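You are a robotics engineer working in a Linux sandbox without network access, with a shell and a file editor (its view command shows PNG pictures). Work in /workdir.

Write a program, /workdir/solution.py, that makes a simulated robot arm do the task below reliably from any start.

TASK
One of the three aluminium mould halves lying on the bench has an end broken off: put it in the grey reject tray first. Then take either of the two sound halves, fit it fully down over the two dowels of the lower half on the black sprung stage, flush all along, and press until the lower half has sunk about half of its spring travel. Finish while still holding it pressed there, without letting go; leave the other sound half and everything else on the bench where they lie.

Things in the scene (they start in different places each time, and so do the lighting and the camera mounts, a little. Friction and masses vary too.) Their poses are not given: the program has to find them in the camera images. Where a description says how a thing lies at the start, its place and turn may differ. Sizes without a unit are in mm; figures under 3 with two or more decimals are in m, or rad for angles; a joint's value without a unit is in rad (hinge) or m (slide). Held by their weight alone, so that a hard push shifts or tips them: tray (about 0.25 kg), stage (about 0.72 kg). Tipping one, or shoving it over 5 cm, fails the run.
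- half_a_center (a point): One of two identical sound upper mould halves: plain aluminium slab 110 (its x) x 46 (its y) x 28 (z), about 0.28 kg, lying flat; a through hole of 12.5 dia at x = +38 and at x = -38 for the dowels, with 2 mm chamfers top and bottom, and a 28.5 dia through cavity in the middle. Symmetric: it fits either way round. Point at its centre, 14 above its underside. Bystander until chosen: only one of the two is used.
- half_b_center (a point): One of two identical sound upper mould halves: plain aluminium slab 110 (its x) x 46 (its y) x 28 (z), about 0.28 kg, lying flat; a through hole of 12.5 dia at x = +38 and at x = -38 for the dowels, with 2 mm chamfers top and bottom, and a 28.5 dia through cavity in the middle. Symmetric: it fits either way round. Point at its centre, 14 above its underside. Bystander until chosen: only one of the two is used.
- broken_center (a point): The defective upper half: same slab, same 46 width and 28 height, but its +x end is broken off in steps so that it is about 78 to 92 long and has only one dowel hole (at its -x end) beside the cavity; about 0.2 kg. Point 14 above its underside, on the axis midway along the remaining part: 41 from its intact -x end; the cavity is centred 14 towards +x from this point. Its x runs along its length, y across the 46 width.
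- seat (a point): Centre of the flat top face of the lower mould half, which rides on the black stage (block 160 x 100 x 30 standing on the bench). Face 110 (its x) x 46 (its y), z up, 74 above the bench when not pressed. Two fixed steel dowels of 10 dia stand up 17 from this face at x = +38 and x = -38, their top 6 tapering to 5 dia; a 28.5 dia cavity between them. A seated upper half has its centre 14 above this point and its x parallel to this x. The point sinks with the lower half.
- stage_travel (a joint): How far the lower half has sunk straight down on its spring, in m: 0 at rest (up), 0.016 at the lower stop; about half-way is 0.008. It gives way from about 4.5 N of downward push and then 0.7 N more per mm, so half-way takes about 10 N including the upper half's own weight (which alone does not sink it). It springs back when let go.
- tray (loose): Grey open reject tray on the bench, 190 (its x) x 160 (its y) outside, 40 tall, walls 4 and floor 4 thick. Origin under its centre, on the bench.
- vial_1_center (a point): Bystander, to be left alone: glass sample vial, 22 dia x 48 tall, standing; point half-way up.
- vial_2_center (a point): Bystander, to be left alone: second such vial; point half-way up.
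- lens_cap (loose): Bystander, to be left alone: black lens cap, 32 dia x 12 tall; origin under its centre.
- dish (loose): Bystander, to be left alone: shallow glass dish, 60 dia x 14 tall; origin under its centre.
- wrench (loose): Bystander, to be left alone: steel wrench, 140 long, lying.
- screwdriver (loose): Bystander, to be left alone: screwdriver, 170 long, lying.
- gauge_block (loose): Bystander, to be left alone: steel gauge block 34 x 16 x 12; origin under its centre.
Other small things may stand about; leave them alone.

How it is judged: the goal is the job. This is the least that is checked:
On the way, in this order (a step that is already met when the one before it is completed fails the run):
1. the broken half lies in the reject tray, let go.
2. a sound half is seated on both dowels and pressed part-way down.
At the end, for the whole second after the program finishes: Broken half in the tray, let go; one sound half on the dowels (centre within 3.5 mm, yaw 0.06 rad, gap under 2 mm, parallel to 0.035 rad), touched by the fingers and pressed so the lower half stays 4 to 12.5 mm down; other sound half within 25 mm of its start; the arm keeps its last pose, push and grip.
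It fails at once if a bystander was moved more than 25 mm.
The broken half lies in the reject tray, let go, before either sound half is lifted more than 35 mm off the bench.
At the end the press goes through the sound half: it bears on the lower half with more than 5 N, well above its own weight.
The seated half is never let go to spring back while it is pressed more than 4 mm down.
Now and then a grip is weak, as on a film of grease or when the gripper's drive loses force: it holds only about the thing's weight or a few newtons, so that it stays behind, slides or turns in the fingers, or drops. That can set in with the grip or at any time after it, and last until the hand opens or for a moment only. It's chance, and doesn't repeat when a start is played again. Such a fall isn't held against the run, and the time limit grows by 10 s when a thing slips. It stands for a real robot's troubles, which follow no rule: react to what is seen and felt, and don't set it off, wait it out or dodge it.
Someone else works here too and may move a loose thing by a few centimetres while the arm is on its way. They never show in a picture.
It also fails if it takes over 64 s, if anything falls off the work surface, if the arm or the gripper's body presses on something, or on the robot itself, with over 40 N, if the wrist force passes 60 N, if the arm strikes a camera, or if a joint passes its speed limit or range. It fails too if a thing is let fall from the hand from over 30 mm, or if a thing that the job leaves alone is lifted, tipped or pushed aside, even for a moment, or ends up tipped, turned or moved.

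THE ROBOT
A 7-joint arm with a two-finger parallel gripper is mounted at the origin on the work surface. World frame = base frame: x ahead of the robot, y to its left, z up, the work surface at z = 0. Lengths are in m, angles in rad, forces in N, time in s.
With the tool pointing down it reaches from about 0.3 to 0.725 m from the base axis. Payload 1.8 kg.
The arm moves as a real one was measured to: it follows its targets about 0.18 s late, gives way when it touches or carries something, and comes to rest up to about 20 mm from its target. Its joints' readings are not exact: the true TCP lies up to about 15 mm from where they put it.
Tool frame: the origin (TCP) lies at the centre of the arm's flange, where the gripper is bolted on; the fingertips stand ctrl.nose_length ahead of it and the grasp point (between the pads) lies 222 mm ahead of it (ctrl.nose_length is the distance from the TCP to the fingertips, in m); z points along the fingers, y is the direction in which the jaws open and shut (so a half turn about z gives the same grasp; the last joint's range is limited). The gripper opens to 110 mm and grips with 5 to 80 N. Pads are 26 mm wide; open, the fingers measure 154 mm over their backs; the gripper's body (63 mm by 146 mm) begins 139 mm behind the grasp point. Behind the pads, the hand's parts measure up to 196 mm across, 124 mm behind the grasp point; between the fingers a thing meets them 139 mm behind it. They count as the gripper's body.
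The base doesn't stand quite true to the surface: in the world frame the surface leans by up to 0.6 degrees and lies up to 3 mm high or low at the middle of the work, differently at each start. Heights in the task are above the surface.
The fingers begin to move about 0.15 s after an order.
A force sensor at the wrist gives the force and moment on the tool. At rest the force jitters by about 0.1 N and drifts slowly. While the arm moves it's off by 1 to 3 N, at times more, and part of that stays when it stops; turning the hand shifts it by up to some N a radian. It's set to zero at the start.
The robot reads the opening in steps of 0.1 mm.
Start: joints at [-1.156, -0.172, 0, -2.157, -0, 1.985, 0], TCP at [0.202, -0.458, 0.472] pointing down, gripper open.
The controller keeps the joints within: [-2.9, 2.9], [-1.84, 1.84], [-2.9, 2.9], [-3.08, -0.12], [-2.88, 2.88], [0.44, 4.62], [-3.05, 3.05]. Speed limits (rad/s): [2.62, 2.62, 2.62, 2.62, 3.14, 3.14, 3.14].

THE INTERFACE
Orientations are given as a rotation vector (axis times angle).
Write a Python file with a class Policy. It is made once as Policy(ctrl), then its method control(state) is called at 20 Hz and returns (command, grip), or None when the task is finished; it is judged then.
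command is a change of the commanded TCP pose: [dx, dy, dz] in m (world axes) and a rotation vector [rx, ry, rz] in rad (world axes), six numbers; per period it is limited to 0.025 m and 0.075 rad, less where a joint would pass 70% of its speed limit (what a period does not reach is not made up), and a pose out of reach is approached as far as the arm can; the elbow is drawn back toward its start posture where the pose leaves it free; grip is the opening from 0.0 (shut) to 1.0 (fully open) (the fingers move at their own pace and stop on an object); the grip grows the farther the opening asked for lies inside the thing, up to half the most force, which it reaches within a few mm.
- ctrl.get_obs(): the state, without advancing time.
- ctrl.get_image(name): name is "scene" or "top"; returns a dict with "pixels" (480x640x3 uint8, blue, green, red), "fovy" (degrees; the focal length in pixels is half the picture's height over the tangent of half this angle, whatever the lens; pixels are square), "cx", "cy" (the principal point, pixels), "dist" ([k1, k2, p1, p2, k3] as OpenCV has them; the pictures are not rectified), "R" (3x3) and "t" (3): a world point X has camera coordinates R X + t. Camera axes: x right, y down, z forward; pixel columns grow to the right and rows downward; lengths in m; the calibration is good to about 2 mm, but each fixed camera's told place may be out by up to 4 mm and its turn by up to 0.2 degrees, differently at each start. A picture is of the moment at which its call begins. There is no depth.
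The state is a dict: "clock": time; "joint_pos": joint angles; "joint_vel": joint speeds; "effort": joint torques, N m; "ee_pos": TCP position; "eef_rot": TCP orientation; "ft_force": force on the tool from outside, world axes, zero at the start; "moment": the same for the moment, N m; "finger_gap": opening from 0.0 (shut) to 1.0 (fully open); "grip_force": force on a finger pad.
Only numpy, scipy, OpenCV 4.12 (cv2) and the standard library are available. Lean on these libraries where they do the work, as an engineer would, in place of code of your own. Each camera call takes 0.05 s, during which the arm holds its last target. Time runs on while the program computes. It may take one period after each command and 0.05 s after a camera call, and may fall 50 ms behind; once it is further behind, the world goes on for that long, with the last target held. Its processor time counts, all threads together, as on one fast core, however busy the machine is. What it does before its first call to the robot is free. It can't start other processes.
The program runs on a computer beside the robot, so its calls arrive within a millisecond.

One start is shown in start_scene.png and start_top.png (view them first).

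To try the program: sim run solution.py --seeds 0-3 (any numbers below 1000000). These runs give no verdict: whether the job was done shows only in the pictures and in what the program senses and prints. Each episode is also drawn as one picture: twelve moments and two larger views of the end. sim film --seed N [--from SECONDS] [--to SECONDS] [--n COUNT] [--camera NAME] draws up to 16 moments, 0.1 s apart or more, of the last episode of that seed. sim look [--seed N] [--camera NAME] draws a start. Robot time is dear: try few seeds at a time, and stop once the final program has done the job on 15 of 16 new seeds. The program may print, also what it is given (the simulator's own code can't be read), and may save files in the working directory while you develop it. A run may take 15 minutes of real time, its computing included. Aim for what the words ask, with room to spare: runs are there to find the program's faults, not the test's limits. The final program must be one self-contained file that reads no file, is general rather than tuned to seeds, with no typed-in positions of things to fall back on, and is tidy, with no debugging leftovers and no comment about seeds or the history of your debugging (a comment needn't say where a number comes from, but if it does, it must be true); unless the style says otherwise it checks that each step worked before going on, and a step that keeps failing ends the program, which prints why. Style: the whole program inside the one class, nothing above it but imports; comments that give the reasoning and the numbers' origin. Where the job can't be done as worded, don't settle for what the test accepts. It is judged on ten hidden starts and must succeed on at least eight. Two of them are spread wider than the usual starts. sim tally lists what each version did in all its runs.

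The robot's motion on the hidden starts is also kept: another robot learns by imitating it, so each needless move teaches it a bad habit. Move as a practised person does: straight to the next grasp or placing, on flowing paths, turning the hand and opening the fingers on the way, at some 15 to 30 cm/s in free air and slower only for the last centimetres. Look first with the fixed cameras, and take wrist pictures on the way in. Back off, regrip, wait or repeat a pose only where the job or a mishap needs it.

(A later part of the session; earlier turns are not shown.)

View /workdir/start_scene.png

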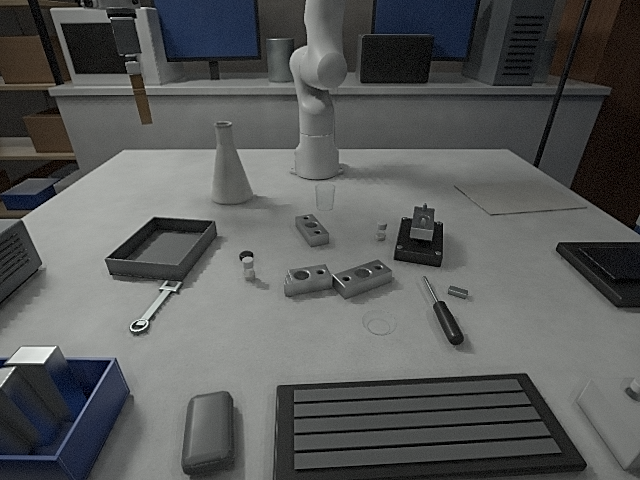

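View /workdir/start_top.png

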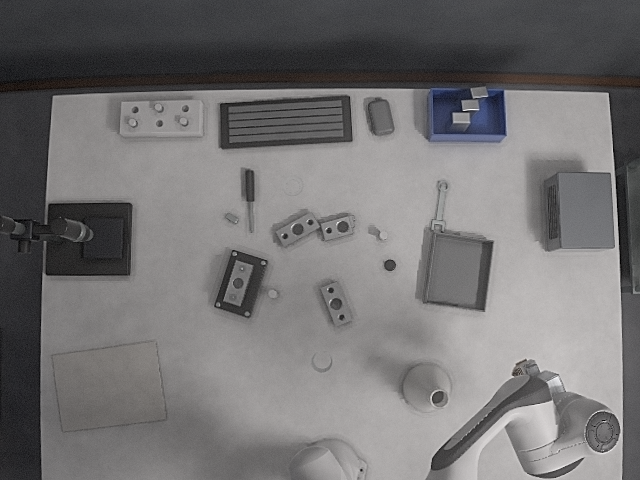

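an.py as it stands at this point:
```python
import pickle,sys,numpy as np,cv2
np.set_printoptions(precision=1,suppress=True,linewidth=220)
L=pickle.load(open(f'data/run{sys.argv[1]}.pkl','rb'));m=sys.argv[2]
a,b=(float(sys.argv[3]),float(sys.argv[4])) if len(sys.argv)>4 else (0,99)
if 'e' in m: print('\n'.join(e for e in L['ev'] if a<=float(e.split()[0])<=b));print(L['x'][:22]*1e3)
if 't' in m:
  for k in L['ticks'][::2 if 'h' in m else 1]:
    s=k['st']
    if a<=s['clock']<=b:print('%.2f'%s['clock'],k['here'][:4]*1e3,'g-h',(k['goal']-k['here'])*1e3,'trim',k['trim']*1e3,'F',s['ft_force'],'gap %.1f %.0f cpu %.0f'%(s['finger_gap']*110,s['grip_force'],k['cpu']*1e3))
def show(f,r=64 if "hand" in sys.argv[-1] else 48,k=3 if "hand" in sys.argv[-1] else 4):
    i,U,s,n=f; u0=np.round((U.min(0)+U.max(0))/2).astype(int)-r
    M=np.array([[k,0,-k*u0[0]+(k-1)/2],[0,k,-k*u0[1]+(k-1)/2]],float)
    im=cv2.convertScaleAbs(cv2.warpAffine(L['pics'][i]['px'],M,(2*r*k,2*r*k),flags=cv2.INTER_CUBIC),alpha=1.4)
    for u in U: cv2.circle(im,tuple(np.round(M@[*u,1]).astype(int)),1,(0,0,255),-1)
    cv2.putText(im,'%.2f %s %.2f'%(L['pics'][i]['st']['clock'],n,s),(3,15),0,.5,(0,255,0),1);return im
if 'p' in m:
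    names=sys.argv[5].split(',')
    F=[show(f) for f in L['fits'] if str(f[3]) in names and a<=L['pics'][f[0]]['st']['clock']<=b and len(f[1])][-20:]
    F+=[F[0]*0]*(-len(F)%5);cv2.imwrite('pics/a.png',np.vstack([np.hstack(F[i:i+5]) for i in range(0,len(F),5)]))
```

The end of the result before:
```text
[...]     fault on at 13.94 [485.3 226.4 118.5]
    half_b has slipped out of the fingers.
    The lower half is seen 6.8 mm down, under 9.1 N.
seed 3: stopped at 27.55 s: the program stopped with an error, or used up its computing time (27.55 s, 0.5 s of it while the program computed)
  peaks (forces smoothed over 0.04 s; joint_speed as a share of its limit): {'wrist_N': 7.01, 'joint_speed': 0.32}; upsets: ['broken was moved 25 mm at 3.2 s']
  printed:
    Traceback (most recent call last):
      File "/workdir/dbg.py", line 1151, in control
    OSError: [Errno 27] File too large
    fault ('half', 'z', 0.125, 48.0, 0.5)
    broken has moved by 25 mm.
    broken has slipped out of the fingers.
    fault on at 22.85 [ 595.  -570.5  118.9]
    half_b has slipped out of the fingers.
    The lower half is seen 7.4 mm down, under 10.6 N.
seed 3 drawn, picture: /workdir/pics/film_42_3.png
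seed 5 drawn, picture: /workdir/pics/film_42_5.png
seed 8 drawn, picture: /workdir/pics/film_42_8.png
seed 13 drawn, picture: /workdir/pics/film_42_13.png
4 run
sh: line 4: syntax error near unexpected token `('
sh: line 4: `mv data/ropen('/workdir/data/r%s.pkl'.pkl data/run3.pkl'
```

```bash
cd /workdir && ls -la data | head -30; sim film --seed 3 --from 4.5 --to 14 --n 16
```

View /workdir/pics/film_42_3.png

```text
total 884356
drwxr-xr-x 2 agent agent     4096 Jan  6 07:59 .
drwxr-xr-x 4 agent agent     4096 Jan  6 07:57 ..
-rw-r--r-- 1 agent agent 24325924 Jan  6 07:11 exp1.pkl
-rw-r--r-- 1 agent agent 67108864 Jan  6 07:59 r41629352.pkl
-rw-r--r-- 1 agent agent 43718201 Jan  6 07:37 run0.pkl
-rw-r--r-- 1 agent agent 42782338 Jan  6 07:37 run1.pkl
-rw-r--r-- 1 agent agent 44678105 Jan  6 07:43 run10.pkl
-rw-r--r-- 1 agent agent 35194825 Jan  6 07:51 run11.pkl
-rw-r--r-- 1 agent agent 43776924 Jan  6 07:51 run12.pkl
-rw-r--r-- 1 agent agent 57055698 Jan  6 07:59 run13.pkl
-rw-r--r-- 1 agent agent 47543596 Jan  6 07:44 run14.pkl
-rw-r--r-- 1 agent agent 42794480 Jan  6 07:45 run15.pkl
-rw-r--r-- 1 agent agent 41842234 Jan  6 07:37 run2.pkl
-rw-r--r-- 1 agent agent 40892104 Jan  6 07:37 run3.pkl
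-rw-r--r-- 1 agent agent 39992781 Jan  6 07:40 run4.pkl
-rw-r--r-- 1 agent agent 51339821 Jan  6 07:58 run5.pkl
-rw-r--r-- 1 agent agent 42804271 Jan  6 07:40 run6.pkl
-rw-r--r-- 1 agent agent 43776153 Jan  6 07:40 run7.pkl
-rw-r--r-- 1 agent agent 58019407 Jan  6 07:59 run8.pkl
-rw-r--r-- 1 agent agent 45641458 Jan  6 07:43 run9.pkl
-rw-r--r-- 1 agent agent  7376191 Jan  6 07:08 s0.pkl
-rw-r--r-- 1 agent agent  7376191 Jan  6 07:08 s1.pkl
-rw-r--r-- 1 agent agent  5532349 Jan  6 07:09 s10.pkl
-rw-r--r-- 1 agent agent  5532349 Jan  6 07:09 s11.pkl
-rw-r--r-- 1 agent agent  5532349 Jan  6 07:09 s12.pkl
-rw-r--r-- 1 agent agent  5532349 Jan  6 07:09 s13.pkl
-rw-r--r-- 1 agent agent  5532349 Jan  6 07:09 s14.pkl
-rw-r--r-- 1 agent agent  5532349 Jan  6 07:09 s15.pkl
-rw-r--r-- 1 agent agent  5532349 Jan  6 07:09 s2.pkl
picture: /workdir/pics/part_0_3.png
```

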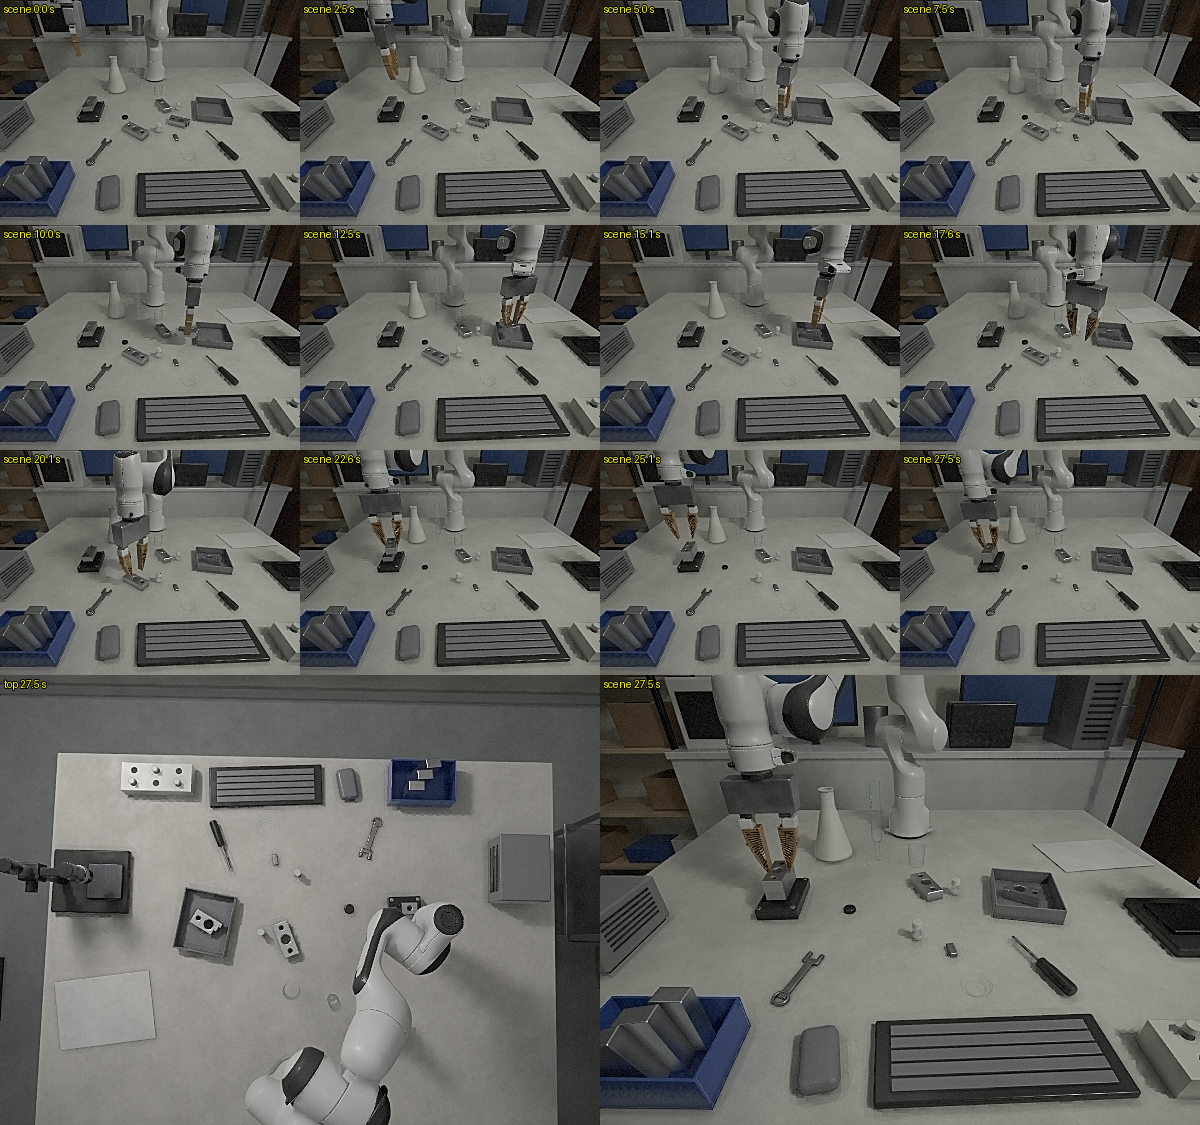

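View /workdir/pics/part_0_3.png

```bash
cd /workdir && python3 - <<'E'
import pickle,io,numpy as np
np.set_printoptions(precision=1,suppress=True,linewidth=220)
class U(pickle._Unpickler): pass
u=U(open('data/r41629352.pkl','rb'))
try:u.load()
except Exception as e:print(type(e))
L={}
for v in u.memo.values():
    if isinstance(v,list) and v and isinstance(v[0],dict) and 'here' in v[0]:L['ticks']=v
    if isinstance(v,list) and v and isinstance(v[0],str) and 'see' in v[0]:L['ev']=v
L['x']=np.zeros(43);pickle.dump(L,open('data/run3n.pkl','wb'))
E
python3 an.py 3n t 5 7.5 | cut -c1-220;  python3 an.py 3n th 10 17.5 | cut -c1-220; python3 an.py 3n e 5 17 | grep -v hand
```

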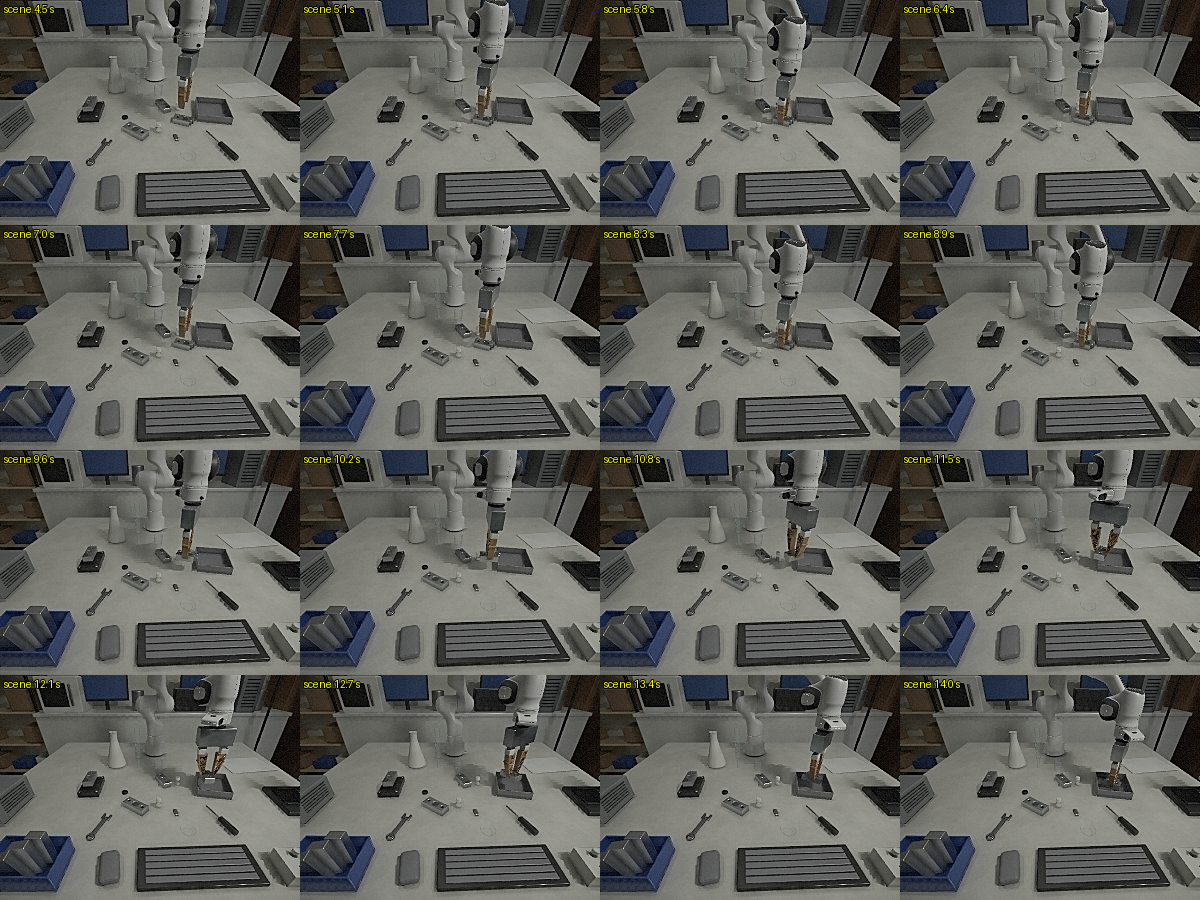

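```text
<class 'EOFError'>
5.00 [  582.    217.1    60.7 -1978. ] g-h [  0.4   3.3 -52.2   8.7  -2.3  -1.7] trim [ 4.3  0.5  5.3 -2.6 -6.8  5.9] F [-0.1 -0.6 -0.5] gap 62.0 0 cpu 4
5.10 [  583.5   215.2    57.6 -1977. ] g-h [ -1.3   4.3 -49.1   7.4   3.3   1.6] trim [ 4.1  0.9  5.3 -2.2 -6.3  6. ] F [ 0.2 -1.2  0.5] gap 62.0 0 cpu 56
5.15 [  583.5   215.5    54.6 -1975.6] g-h [ -1.3   4.  -46.1   6.    4.6   2.1] trim [ 4.1  1.   5.2 -2.1 -6.   6.1] F [ 0.3 -0.4  0.2] gap 62.0 0 cpu 3
5.20 [  583.1   216.3    50.8 -1974.1] g-h [ -0.8   3.1 -42.3   4.4   4.2   2.2] trim [ 4.   1.2  5.2 -2.  -5.8  6.1] F [-0.5 -0.5 -0. ] gap 62.0 0 cpu 4
5.25 [  582.7   217.     46.3 -1972.4] g-h [ -0.4   2.5 -37.8   2.7   4.    2.4] trim [ 4.   1.3  5.1 -2.  -5.5  6.2] F [ 0.3 -1.5  0.8] gap 62.0 0 cpu 2
5.30 [  582.3   217.6    40.9 -1971.2] g-h [ -0.    1.9 -32.4   1.5   3.7   2.4] trim [ 4.   1.3  5.  -2.  -5.3  6.2] F [ 0.4 -0.3 -0.7] gap 62.0 0 cpu 2
5.35 [  581.8   218.1    34.8 -1970.4] g-h [  0.4   1.3 -26.3   0.8   2.8   2.1] trim [ 4.   1.4  5.  -2.1 -5.1  6.2] F [0.9 0.  0.2] gap 62.0 0 cpu 4
5.40 [  581.5   218.6    28.6 -1970.1] g-h [  0.8   0.9 -20.1   0.4   1.8   1.5] trim [ 4.1  1.5  5.  -2.1 -5.   6.2] F [0.1 0.2 0.2] gap 62.0 0 cpu 5
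5.45 [  581.2   218.8    22.7 -1970. ] g-h [  1.1   0.6 -14.2   0.3   0.3   0.7] trim [ 4.1  1.5  5.1 -2.1 -4.9  6.1] F [ 0.5 -0.4 -0. ] gap 62.0 0 cpu 6
5.50 [  580.9   219.     17.4 -1970.4] g-h [ 1.3  0.5 -8.9  0.7 -1.4 -0.1] trim [ 4.2  1.5  5.2 -2.1 -5.   6.1] F [-0.1 -0.5 -1.3] gap 62.0 0 cpu 4
5.55 [  580.7   219.1    13.  -1970.9] g-h [ 1.5  0.3 -4.5  1.2 -3.1 -0.8] trim [ 4.3  1.5  5.4 -2.1 -5.2  6. ] F [ 0.9 -0.8 -1.9] gap 62.0 0 cpu 4
5.60 [  580.3   219.3     9.7 -1971.2] g-h [ 1.9  0.2 -1.2  1.6 -4.9 -1.2] trim [ 4.4  1.5  5.5 -2.1 -5.4  5.8] F [ 0.1 -0.4 -1.2] gap 62.0 0 cpu 2
5.65 [  579.9   219.5     7.8 -1971.4] g-h [ 2.4 -0.1  0.7  1.7 -6.9 -1.4] trim [ 4.5  1.5  5.6 -2.  -5.8  5.7] F [ 0.5 -0.2 -1. ] gap 62.0 0 cpu 3
5.70 [  579.6   219.5     7.3 -1971.2] g-h [ 2.6 -0.   1.2  1.5 -7.8 -1. ] trim [ 4.6  1.5  5.7 -2.  -6.2  5.6] F [-0.8 -0.3 -1.1] gap 62.0 0 cpu 0
5.75 [  580.    219.2     7.5 -1971.2] g-h [ 2.2  0.3  1.   1.5 -7.  -0.4] trim [ 4.7  1.5  5.8 -1.9 -6.6  5.6] F [ 0.5 -0.   0.1] gap 62.0 0 cpu 0
5.80 [  580.5   218.8     7.9 -1970.8] g-h [ 1.7  0.6  0.6  1.2 -5.8  0.4] trim [ 4.7  1.5  5.8 -1.9 -7.   5.6] F [ 0.3 -0.4 -0.4] gap 52.9 0 cpu 4
5.85 [  581.2   218.7     8.3 -1971.3] g-h [ 1.   0.7 69.4  1.7 -3.7  0.6] trim [ 4.8  1.5  5.8 -1.8 -7.2  5.6] F [ 0.5  0.4 -2.1] gap 43.6 40 cpu 6
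5.90 [  581.4   218.6     8.2 -1971.2] g-h [ 0.8  0.8 69.5  1.5 -3.   1.5] trim [ 4.8  1.5  5.8 -1.8 -7.3  5.7] F [-0.5 -0.1 -2. ] gap 43.6 40 cpu 2
5.95 [  581.6   218.6     8.2 -1971. ] g-h [ 0.7  0.9 69.5  1.3 -2.4  2.2] trim [ 4.8  1.6  5.8 -1.7 -7.5  5.8] F [ 0.  -0.5 -0.8] gap 43.6 40 cpu 2
6.00 [  581.6   218.7     8.3 -1971.5] g-h [ 0.7  0.8 69.5  1.8 -2.3  2.6] trim [ 4.9  1.6  5.8 -1.6 -7.6  5.9] F [-0.4 -0.5 -1.2] gap 43.6 40 cpu 3
6.05 [  581.6   218.8     8.4 -1971.6] g-h [ 0.6  0.7 69.3  2.  -2.3  2.5] trim [ 4.9  1.6  5.8 -1.5 -7.7  6. ] F [-0.1 -0.5 -1.6] gap 44.4 13 cpu 3
6.10 [  581.7   219.1     8.7 -1971.5] g-h [ 0.6  0.3 69.   1.8 -2.4  1.6] trim [ 4.9  1.6  5.8 -1.4 -7.8  6.1] F [ 0.1 -0.7 -2.1] gap 44.7 10 cpu 2
6.15 [  581.7   219.5    10.  -1971.5] g-h [ 0.5 -0.1 67.7  1.9 -3.5 -0.1] trim [ 5.   1.6  5.8 -1.3 -8.   6.1] F [-0.5 -0.6 -2.6] gap 44.7 10 cpu 0
6.25 [  582.3   221.     17.5 -1972.4] g-h [ -19.4  326.7   60.2 3027.5   -8.8   -4. ] trim [ 4.9  1.5  5.6 -1.1 -9.   5.6] F [-1.1  0.4 -2.1] gap 43.9 10 cpu 37
6.30 [  582.9   221.1    23.7 -1972.5] g-h [ -20.   326.6   54.  3027.6  -10.9   -5.4] trim [ 4.9  1.4  5.5 -1.  -9.5  5.2] F [-0.7 -0.1 -1.6] gap 42.1 9 cpu 4
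6.35 [  584.8   220.2    31.2 -1972.2] g-h [-2.6  0.1 43.  10.  -7.7 -6.9] trim [  4.8   1.3   5.5  -0.8 -10.    4.9] F [-0.1  1.2 -2. ] gap 34.3 0 cpu 4
6.40 [  585.9   219.5    39.7 -1971.5] g-h [-3.8  0.8 34.5  9.2 -6.  -6. ] trim [  4.6   1.3   5.4  -0.8 -10.3   4.6] F [ 1.4  0.9 -2.5] gap 31.5 0 cpu 3
6.45 [  586.5   219.     49.1 -1969.8] g-h [-4.4  1.3 25.1  7.6 -4.  -4.3] trim [  4.4   1.4   5.3  -0.7 -10.6   4.4] F [ 1.2 -1.  -0.5] gap 30.5 0 cpu 4
6.50 [  586.5   219.1    58.6 -1967.3] g-h [-4.4  1.2 15.6  5.  -0.5 -2.5] trim [  4.2   1.4   5.2  -0.7 -10.6   4.3] F [-0.9 -0.6  0.4] gap 30.2 0 cpu 3
6.55 [  586.3   219.2    67.1 -1965.1] g-h [-4.2  1.1  7.1  2.9  3.4 -0.2] trim [  3.9   1.5   5.   -0.8 -10.4   4.4] F [-0.5  0.1  0.4] gap 39.2 0 cpu 2
6.60 [  586.4   219.3    74.  -1963.7] g-h [-4.2  1.   0.2  1.5  8.4  2.1] trim [  3.7   1.6   4.8  -0.6 -10.    4.5] F [-0.1 -0.2  3. ] gap 53.2 0 cpu 3
6.65 [  586.9   219.3    78.6 -1962.5] g-h [-4.8  1.  -4.   0.2 15.2  3.6] trim [ 3.5  1.6  4.6 -0.5 -9.1  4.7] F [0.1 0.8 0.8] gap 58.9 0 cpu 4
6.70 [  586.6   219.9    80.7 -1962.8] g-h [-4.5  0.4 -6.1  0.5 18.1  3.8] trim [ 3.3  1.6  4.4 -0.4 -8.3  5. ] F [-0.5  0.3  1.2] gap 61.0 0 cpu 3
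6.75 [  585.9   220.9    80.9 -1962.6] g-h [-3.8 -0.6 -6.3  0.4 17.4  2.8] trim [ 3.1  1.6  4.1 -0.3 -7.5  5.1] F [0.1 0.4 0.9] gap 61.6 0 cpu 4
6.80 [  584.7   221.6    79.8 -1962.2] g-h [-2.5 -1.3 -5.1 -0.1 13.2  1.9] trim [ 3.   1.6  3.9 -0.3 -6.8  5.2] F [ 0.1 -0.3 -0.4] gap 61.9 0 cpu 3
6.85 [  583.    221.5    78.1 -1962. ] g-h [-0.8 -1.2 -3.4 -0.2  7.5  1.7] trim [ 2.9  1.5  3.7 -0.3 -6.4  5.3] F [-0.5 -0.1 -0.9] gap 61.9 0 cpu 4
6.90 [  581.7   221.1    76.3 -1962.1] g-h [ 0.5 -0.7 -1.7 -0.2  2.8  1.8] trim [ 3.   1.4  3.6 -0.3 -6.2  5.4] F [-0.  -0.3 -1.2] gap 62.0 0 cpu 3
7.05 [  580.7   218.5    72.8 -1963.4] g-h [ -3.8  11.2  -9.1 -27.9  -3.2   3.2] trim [ 3.2  1.8  3.8 -0.1 -6.7  5.9] F [ 0.2 -0.4 -0.4] gap 62.0 0 cpu 99
7.10 [  580.9   218.     72.5 -1963.6] g-h [ -4.   11.6  -8.8 -27.7  -3.3   3.6] trim [ 3.3  1.9  3.9  0.  -6.9  6.1] F [ 0.1 -0.4 -0.5] gap 62.0 0 cpu 4
7.15 [  581.1   217.8    72.5 -1963.9] g-h [ -4.2  11.8  -8.8 -27.4  -3.2   3.8] trim [ 3.4  2.   4.   0.1 -7.1  6.3] F [ 0.3 -0.6 -0.6] gap 62.0 0 cpu 6
7.20 [  581.2   218.2    72.5 -1964.3] g-h [ -4.3  11.5  -8.8 -27.   -2.9   3.5] trim [ 3.4  2.2  4.1  0.2 -7.3  6.4] F [-0.1 -0.6 -0.4] gap 62.0 0 cpu 7
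7.30 [  582.1   220.     72.  -1966.5] g-h [ -5.2   9.7  -8.3 -24.8   0.6   1.7] trim [ 3.4  2.3  4.4  0.4 -7.2  6.6] F [ 0.3 -0.6 -0.3] gap 62.0 0 cpu 57
7.35 [  582.    221.1    71.  -1969.2] g-h [ -5.2   8.6  -7.3 -22.1   2.4   1.8] trim [ 3.4  2.4  4.5  0.5 -7.1  6.7] F [-0.2 -0.5 -0.2] gap 62.0 0 cpu 3
7.40 [  581.4   222.4    69.7 -1971.7] g-h [ -4.6   7.3 -61.  -19.6   3.1   2.1] trim [ 3.4  2.5  4.6  0.4 -6.9  6.8] F [-0.2 -0.4 -0.7] gap 62.0 0 cpu 14
7.45 [  580.5   224.     68.1 -1975.9] g-h [ -3.7   5.7 -59.4 -15.4   3.1   2.3] trim [ 3.3  2.7  4.6  0.1 -6.8  6.9] F [-0.1 -0.1 -0.2] gap 62.0 0 cpu 6
10.05 [  576.8   253.3    75.4 -1745.1] g-h [ -12.6  293.5    3.3 2790.6   -3.6    2.4] trim [  4.2   3.4   6.1  -1.6 -10.    7.6] F [ 0.3  0.6 -3.3] gap 42.7 40 cpu 3
10.15 [  577.    260.7    75.8 -1694.6] g-h [ -12.8  286.1    2.9 2740.2   -3.     1.9] trim [  4.2   3.5   6.5  -1.6 -10.3   7.8] F [-0.2 -0.2 -3.1] gap 42.7 40 cpu 6
10.30 [  577.3   271.3    76.6 -1593.5] g-h [ -13.2  275.5    2.1 2638.9   -2.6    1.1] trim [  4.2   3.4   6.9  -1.7 -10.5   7.7] F [-0.6 -0.9 -1.9] gap 42.7 40 cpu 6
10.40 [  577.2   277.2    77.  -1532.7] g-h [ -13.1  269.6    1.7 2578.2   -2.3    0.3] trim [  4.2   3.4   7.1  -1.7 -10.6   7.6] F [ 0.   0.3 -3.3] gap 42.7 40 cpu 2
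10.55 [  575.9   289.     77.3 -1417.9] g-h [ -11.8  257.9    1.5 2463.3   -3.4   -0.8] trim [  4.1   3.6   7.3  -1.7 -10.9   7.3] F [-0.3  0.3 -2.2] gap 42.7 40 cpu 3
10.65 [  575.1   297.1    77.3 -1347.5] g-h [ -11.   249.7    1.4 2393.    -3.7   -0.1] trim [  4.2   3.7   7.5  -1.7 -11.2   7.1] F [-1.5 -0.5 -4.3] gap 42.7 40 cpu 4
10.80 [  574.    312.6    77.6 -1211.5] g-h [  -9.9  234.5    1.1 2256.9   -4.7    0.4] trim [  4.3   3.7   7.7  -1.7 -11.7   7. ] F [-0.9  0.6 -2.6] gap 42.7 40 cpu 6
10.90 [  574.    321.7    77.9 -1134.1] g-h [  -9.8  225.4    0.8 2179.5   -3.8    0.5] trim [  4.4   3.6   7.8  -1.7 -12.    6.9] F [-0.8 -0.8 -3. ] gap 42.7 40 cpu 3
11.05 [ 574.7  336.4   78.1 -989.2] g-h [ -10.5  210.6    0.6 2034.7    0.6   -2.4] trim [  4.3   3.6   7.9  -1.8 -12.    6.7] F [-0.5  0.4 -2.1] gap 42.7 40 cpu 3
11.15 [ 574.3  345.    78.  -907.2] g-h [ -10.   201.9    0.7 1952.6    0.8   -2.2] trim [  4.3   3.6   8.   -1.7 -11.9   6.4] F [ 0.3 -0.8 -3.3] gap 42.7 40 cpu 6
11.30 [ 573.2  361.3   77.9 -748.4] g-h [  -8.9  185.6    0.8 1793.9   -0.3   -2.4] trim [  4.3   3.6   8.2  -1.8 -12.    6.1] F [-0.6 -0.3 -3.9] gap 42.7 40 cpu 5
11.40 [ 573.   371.8   78.  -662.1] g-h [  -8.7  175.2    0.7 1707.5   -0.1   -1.9] trim [  4.2   3.6   8.3  -1.7 -12.    5.9] F [-0.1  0.3 -4. ] gap 42.7 40 cpu 4
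11.55 [ 572.7  389.1   78.2 -500.3] g-h [  -8.4  157.3    0.5 1545.8    0.3   -2.4] trim [  4.1   3.4   8.4  -1.8 -11.9   5.6] F [-0.5  0.4 -2.2] gap 42.7 40 cpu 4
11.65 [ 572.   398.8   78.3 -413.4] g-h [  -7.7  147.6    0.5 1458.8    0.    -2. ] trim [  4.    3.3   8.4  -1.7 -11.9   5.3] F [ 0.9 -1.3 -3.1] gap 42.7 40 cpu 3
11.80 [ 570.4  414.5   78.4 -250.1] g-h [  -6.   132.5    0.3 1295.5   -1.2   -1.6] trim [  4.    3.1   8.5  -1.7 -11.9   5. ] F [-1.4  0.6 -3.5] gap 42.7 40 cpu 4
11.90 [ 570.   423.9   78.5 -163.8] g-h [  -5.6  123.1    0.2 1209.2   -1.2   -1.1] trim [  4.    3.1   8.5  -1.7 -12.    4.8] F [ 0.7 -0.2 -1.8] gap 42.7 40 cpu 2
12.05 [569.9 439.9  78.6  -7.4] g-h [  -5.5  107.1    0.1 1052.9   -1.3   -1.4] trim [  3.9   2.9   8.6  -1.7 -12.    4.5] F [-0.4 -0.4 -3.2] gap 42.7 40 cpu 4
12.15 [569.5 449.6  78.4  76.1] g-h [ -5.1  97.4   0.3 969.3  -1.7  -1. ] trim [  3.9   2.7   8.6  -1.7 -12.1   4.3] F [-0.3 -0.5 -2.1] gap 42.7 40 cpu 3
12.30 [568.2 465.   78.4 225.7] g-h [ -3.7  83.1   0.4 819.6  -1.4  -2.1] trim [  3.8   2.4   8.6  -1.7 -12.3   4.1] F [-1.5  0.4 -1.6] gap 42.7 40 cpu 6
12.40 [567.8 473.7  78.5 304.7] g-h [ -3.4  74.3   0.2 740.6  -0.4  -2.1] trim [  3.8   2.2   8.7  -1.7 -12.4   3.9] F [-0.   0.  -1.6] gap 42.7 40 cpu 4
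12.55 [567.9 487.1  78.9 439.4] g-h [ -3.6  61.3 -21.2 605.8   1.8  -5.6] trim [  3.8   1.9   8.7  -1.7 -12.4   3.6] F [-0.4 -0.4 -2.3] gap 42.7 40 cpu 4
12.65 [567.9 495.   78.9 510.1] g-h [ -3.6  53.4 -21.2 535.1   2.   -5.2] trim [  3.7   1.7   8.7  -1.7 -12.5   3.4] F [-0.2 -0.9 -2.1] gap 42.7 40 cpu 7
12.80 [568.  507.1  78.3 622.7] g-h [ -3.7  41.3 -20.6 422.5   4.   -5.4] trim [  3.5   1.4   8.7  -1.7 -12.2   3. ] F [-0.3 -0.3 -2.2] gap 42.7 40 cpu 6
12.90 [567.6 513.4  76.5 683. ] g-h [ -3.3  35.  -18.8 362.2   6.9  -4.9] trim [  3.4   1.2   8.8  -1.6 -11.7   2.6] F [ 0.8  0.5 -2.5] gap 42.7 40 cpu 2
13.05 [565.7 522.8  70.7 777.3] g-h [ -1.7  25.3 -12.9 267.9   7.5  -3.1] trim [  3.3   1.    8.7  -1.6 -10.4   2.1] F [-0.2 -0.2 -2.5] gap 42.7 40 cpu 4
13.15 [564.5 528.6  65.9 826.6] g-h [ -0.6  19.4 -46.1 218.6   5.   -2. ] trim [ 3.4  0.9  8.6 -1.5 -9.8  1.8] F [ 0.1 -0.7 -3.1] gap 42.7 40 cpu 2
13.25 [563.8 534.4  61.4 878.1] g-h [  0.1  13.7 -41.6 167.1   0.7  -1.6] trim [ 3.6  0.6  8.5 -1.5 -9.6  1.6] F [-1.2 -0.7 -3.1] gap 42.7 40 cpu 2
13.35 [563.4 539.5  57.9 921.5] g-h [  0.5   8.6 -38.1 123.7  -2.4  -1.6] trim [ 3.7  0.3  8.5 -1.5 -9.8  1.4] F [-0.7 -1.  -1.4] gap 42.7 40 cpu 0
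13.45 [564.7 542.8  54.6 957.6] g-h [ -0.8   5.3 -34.8  87.6   1.6  -2.5] trim [ 3.8 -0.   8.6 -1.4 -9.8  1.1] F [-0.1 -0.1 -1.9] gap 42.7 40 cpu 4
13.55 [565.2 544.5  49.1 986.4] g-h [ -1.3   3.5 -29.4  58.8   6.2  -2.8] trim [ 3.6 -0.3  8.8 -1.3 -9.2  0.8] F [-1.2 -0.6 -3.2] gap 42.7 40 cpu 3
13.65 [ 564.3  546.1   41.1 1009.3] g-h [ -0.4   2.  -23.8  35.9   6.6  -2. ] trim [ 3.6 -0.4  9.  -1.1 -8.4  0.5] F [ 0.4 -0.2 -2.7] gap 42.7 40 cpu 7
13.75 [ 563.2  547.5   31.8 1025.9] g-h [  0.8   0.5 -17.1  19.3   4.3  -1.2] trim [ 3.6 -0.6  9.  -0.8 -7.9  0.3] F [-1.4 -1.5 -1.3] gap 42.7 40 cpu 4
13.85 [ 562.6  548.8   23.1 1036.1] g-h [  1.4  -0.7 -10.8   9.2   0.7  -0.6] trim [ 3.7 -0.7  9.1 -0.4 -7.7  0.2] F [-0.5 -1.3 -3.4] gap 42.7 40 cpu 0
13.95 [ 562.   549.7   16.5 1040.8] g-h [ 1.9 -1.7 -6.7  4.4 -3.3  0.3] trim [ 3.9 -0.9  9.2  0.  -7.9  0.2] F [-0.9 -0.  -3. ] gap 42.7 40 cpu 3
14.05 [ 562.4  549.5   12.8 1041. ] g-h [ 1.5 -1.5 -5.5  4.2 -3.7  0.8] trim [ 4.1 -1.1  9.4  0.4 -8.4  0.2] F [-1.6  0.1 -1.5] gap 42.7 40 cpu 0
14.15 [ 564.   548.8   12.5 1041.3] g-h [-0.1 -0.8 -0.1  3.9  0.9  0.2] trim [ 4.1 -1.1  9.4  0.4 -8.5  0.2] F [-1.3 -0.3 -1.3] gap 42.7 40 cpu 2
14.25 [ 564.4  548.6   12.5 1042.1] g-h [-0.5 -0.6 -0.2  3.2  2.6  0.5] trim [ 4.1 -1.1  9.4  0.4 -8.2  0.2] F [-0.5 -0.  -2.2] gap 42.7 40 cpu 3
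14.35 [ 565.1  548.3   13.3 1043.5] g-h [-1.2 -0.3 65.1  1.7  3.3  0.3] trim [ 4.  -1.1  9.2  0.5 -7.9  0.3] F [-0.3 -0.6 -0.5] gap 58.4 0 cpu 4
14.45 [ 567.   547.8   14.5 1043.4] g-h [-3.1  0.3 64.   1.9  5.7 -1.3] trim [ 3.7 -1.1  8.9  0.7 -7.3  0.2] F [-0.3  0.1 -0.1] gap 61.6 0 cpu 0
14.55 [ 567.1  547.5   14.6 1044.4] g-h [-3.2  0.6 63.8  0.8  5.8 -1.4] trim [ 3.3 -1.   8.7  0.8 -6.7 -0. ] F [-0.6 -0.4 -0.9] gap 61.9 0 cpu 0
14.70 [  565.2   548.4    19.8 -5238.7] g-h [  92.7 -682.2   58.7 3037.8   -3.3    2.6] trim [ 3.  -1.1  8.4  2.5 -6.5 -0.3] F [-1.4 -0.1 -1.5] gap 62.0 0 cpu 60
14.80 [  565.3   548.8    30.4 -5238.3] g-h [  92.6 -682.6   48.1 3037.4   -7.3    2.8] trim [ 2.9 -1.2  8.1  4.1 -6.9 -0.4] F [-0.4 -1.1 -1.3] gap 62.0 0 cpu 3
14.95 [  567.7   547.1    55.7 -5237. ] g-h [  90.2 -680.9   22.8 3036.2   -5.1    4.6] trim [ 2.4 -1.1  7.5  5.9 -7.5 -0.3] F [-0.5  0.4 -0.3] gap 62.0 0 cpu 23
15.05 [  569.    544.7    72.8 -5241. ] g-h [  89.  -678.5    5.6 3040.1    2.1    4.3] trim [ 1.9 -0.9  7.1  6.8 -7.2 -0.2] F [-1.  -1.1  0.9] gap 62.0 0 cpu 1
15.20 [  569.7   540.9    85.5 -5258.6] g-h [  88.2 -674.7   -7.1 3057.7   14.4   -3.1] trim [ 1.3 -0.7  6.4  7.7 -5.1 -0.9] F [-0.8 -0.4  1.5] gap 62.0 0 cpu 48
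15.30 [  568.8   536.6    84.9 -5275.7] g-h [  89.1 -670.4   -6.5 3074.8   12.5   -3.1] trim [ 0.8 -0.7  6.   8.1 -3.5 -1.6] F [-1.3 -1.1 -0.3] gap 62.0 0 cpu 4
15.45 [  566.    525.6    81.6 -5321.7] g-h [  91.9 -659.4   -3.2 3120.8    1.1    4.5] trim [ 0.7 -0.5  5.5  8.6 -2.6 -1.7] F [-1.5 -0.1 -0. ] gap 62.0 0 cpu 48
15.55 [566.6 517.1  80.1 929.7] g-h [   91.2  -650.8    -1.6 -3130.6    -1.7     5.9] trim [ 0.8 -0.3  5.3  8.6 -2.6 -1.3] F [ 0.5  0.  -1.2] gap 62.0 0 cpu 3
15.70 [569.3 503.5  79.5 856.2] g-h [   88.6  -637.3    -1.1 -3057.2    -2.2     3. ] trim [ 0.8  0.   5.2  8.5 -2.8 -1.2] F [ 1.3 -0.7 -0.8] gap 62.0 0 cpu 26
15.80 [571.1 492.5  79.8 808.8] g-h [   86.7  -626.3    -1.4 -3009.7    -0.5     2.5] trim [ 0.7  0.2  5.   8.4 -2.8 -1.2] F [ 0.  -0.1 -0.9] gap 62.0 0 cpu 3
15.95 [573.9 474.4  80.3 717. ] g-h [   83.9  -608.1    -1.8 -2918.      1.9     1.7] trim [ 0.5  0.4  4.8  8.4 -2.4 -1.3] F [ 0.   0.  -0.3] gap 62.0 0 cpu 54
16.05 [575.7 461.1  80.1 661.4] g-h [   82.2  -594.8    -1.6 -2862.4     2.9     2. ] trim [ 0.4  0.6  4.6  8.4 -2.  -1.4] F [-1.4 -0.2 -1.5] gap 62.0 0 cpu 4
16.20 [577.8 440.1  79.9 551.6] g-h [   80.   -573.8    -1.4 -2752.6     0.8     2.7] trim [ 0.3  0.8  4.4  8.4 -1.7 -1.4] F [-0.4  0.2 -0.4] gap 62.0 0 cpu 49
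16.30 [579.7 424.7  79.6 485.8] g-h [   78.1  -558.3    -1.2 -2686.8     0.7     3.9] trim [ 0.3  0.9  4.3  8.3 -1.6 -1.2] F [-0.5 -0.4  1. ] gap 62.0 0 cpu 2
16.45 [583.3 400.8  79.4 360.1] g-h [   74.5  -534.4    -0.9 -2561.1     1.4     3.9] trim [ 0.2  0.9  4.1  8.3 -1.3 -0.9] F [-0.7  0.5 -0.5] gap 62.0 0 cpu 27
16.55 [585.7 383.4  79.2 285.9] g-h [   72.1  -517.     -0.8 -2486.9     2.      5. ] trim [ 0.1  0.9  4.   8.3 -1.1 -0.7] F [ 0.3 -0.6 -0.7] gap 62.0 0 cpu 5
16.70 [589.  356.3  79.  147. ] g-h [   68.8  -490.     -0.6 -2348.      0.9     5. ] trim [ 0.1  0.8  3.9  8.2 -0.9 -0.2] F [-0.8 -1.5  1.2] gap 62.0 0 cpu 48
16.80 [591.6 336.2  79.   64.8] g-h [   66.2  -469.8    -0.5 -2265.8     1.1     5.9] trim [ 0.   0.8  3.9  8.2 -0.7  0.2] F [ 0.7  0.5 -1.7] gap 62.0 0 cpu 3
16.95 [595.5 306.2  78.8 -84.1] g-h [   62.3  -439.9    -0.4 -2116.9     0.6     5.1] trim [-0.   0.8  3.7  8.2 -0.6  0.7] F [-0.9  1.3  0.6] gap 62.0 0 cpu 56
17.05 [ 598.3  285.    78.8 -171.6] g-h [   59.5  -418.6    -0.3 -2029.3     0.9     5.9] trim [-0.   0.9  3.7  8.2 -0.4  1.1] F [0.2 0.5 1. ] gap 62.0 0 cpu 5
17.20 [ 602.4  254.8   78.7 -326.7] g-h [   55.4  -388.4    -0.3 -1874.3     0.3     4.9] trim [-0.   0.9  3.6  8.1 -0.4  1.7] F [ 0.5  0.7 -0.8] gap 62.0 0 cpu 23
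17.30 [ 605.3  233.3   78.7 -417.3] g-h [   52.5  -367.     -0.2 -1783.7     0.4     5.7] trim [-0.   1.   3.5  8.1 -0.3  2.1] F [ 0.6 -1.  -1.8] gap 62.0 0 cpu 3
17.45 [ 609.5  202.8   78.7 -574.9] g-h [   48.3  -336.4    -0.3 -1626.1    -0.2     4.5] trim [-0.   1.   3.5  8.  -0.4  2.7] F [-0.1 -0.4 -2. ] gap 62.0 0 cpu 48
5.10 see 12 scene broken [-0.4 -0.3  0. ] score 1.13 / 1.10 ok True 
7.00 see 14 scene broken [ 0.  -0.3  0. ] score 1.09 / 1.09 ok True 
7.05 see 15 scene broken [0.  0.3 0. ] score 1.07 / 1.09 ok True 
7.30 see 16 scene broken [0. 0. 0.] score 1.07 / 1.09 ok True 
7.80 see 18 scene broken [-0.4  0.   0. ] score 1.12 / 1.09 ok True 
8.05 see 19 scene broken [ 0.  -0.3 10.8] score 1.12 / 1.09 ok True 
9.25 see 21 scene tray [-0.5  1.   6.2] score 1.04 / 1.05 ok True 
9.25 see 21 scene held [ 0.7 -1.4  7.2] score 0.95 / 0.00 ok True [ 0.6  0.2  2.2 -0.1 -1.5 -0.2]
9.50 see 22 scene tray [0.  0.5 0. ] score 1.04 / 1.05 ok True 
9.50 see 22 scene held [ -15.1 -195.8] score 0.68 / 0.00 ok True [ 1.   0.2  2.7 -0.2  0.7 -0.6]
10.00 see 24 scene tray [0.  0.3 3.2] score 1.04 / 1.05 ok True 
10.00 see 24 scene held [  0.5   0.2 -14.1] score 0.85 / 0.00 ok True [ 1.   0.2  2.4 -0.1 -0.1 -0.4]
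10.25 see 25 scene tray [0. 0. 0.] score 1.10 / 1.05 ok True 
10.25 see 25 scene held [ -0.3   0.3 -13.3] score 0.97 / 0.00 ok True [ 1.   0.2  2.2 -0.2 -1.  -0.3]
10.75 see 27 scene tray [0. 0. 3.] score 1.11 / 1.05 ok True 
10.75 see 27 scene held [ 0.  0. -7.] score 1.17 / 0.00 ok True [ 1.   0.2  2.2 -0.2 -1.6 -0.3]
11.00 see 28 scene tray [-0.4  0.3  3. ] score 1.10 / 1.05 ok True 
11.00 see 28 scene held [ 0.3  0.7 14.4] score 1.08 / 0.00 ok True [ 1.   0.1  1.9 -0.1 -0.6 -0.3]
11.50 see 30 scene tray [-0.8  0.2  0. ] score 1.10 / 1.05 ok True 
11.50 see 30 scene held [0.7 0.3 9.2] score 0.95 / 0.00 ok True [ 1.  -0.1  1.9  0.1 -0.3 -0.3]
11.75 see 31 scene tray [-0.8  0.3 -6.2] score 1.05 / 1.05 ok True 
11.75 see 31 scene held [ 0.  -0.3 -9.9] score 1.05 / 0.00 ok True [ 1.1 -0.2  2.   0.1 -0.4 -0.3]
12.25 see 33 scene tray [-1.3  0.5 -3.3] score 1.07 / 1.05 ok True 
12.25 see 33 scene held [ -0.5  -0.3 -30.2] score 0.91 / 0.00 ok True [ 1.4 -0.1  2.1  0.1  0.9 -0.2]
12.50 see 34 scene tray [-1.3  0.3 -3.3] score 1.09 / 1.05 ok True 
12.50 see 34 scene held [-17.6 -11.1] score 0.68 / 0.00 ok True [ 1.5 -0.1  2.   0.   3.8 -0.1]
13.00 see 36 scene tray [-0.8 -0.3  6.5] score 1.06 / 1.05 ok True 
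13.00 see 36 scene held [0.8 0.3 0. ] score 1.12 / 0.00 ok True [ 1.2 -0.   2.   0.   3.8 -0.1]
14.70 see 37 scene half_b [-0.4 -0.2  0. ] score 0.92 / 0.92 ok True 
15.20 see 39 scene half_b [0. 0. 0.] score 0.93 / 0.92 ok True 
15.45 see 40 scene half_b [0. 0. 0.] score 0.92 / 0.92 ok True 
15.95 see 42 scene half_b [0. 0. 0.] score 0.93 / 0.92 ok True 
16.20 see 43 scene half_b [0. 0. 0.] score 0.93 / 0.92 ok True 
16.70 see 45 scene half_b [0. 0. 0.] score 0.93 / 0.92 ok True 
16.95 see 46 scene half_b [0. 0. 0.] score 0.92 / 0.92 ok True 
[0. 0. 0. 0. 0. 0. 0. 0. 0. 0. 0. 0. 0. 0. 0. 0. 0. 0. 0. 0. 0. 0.]
```

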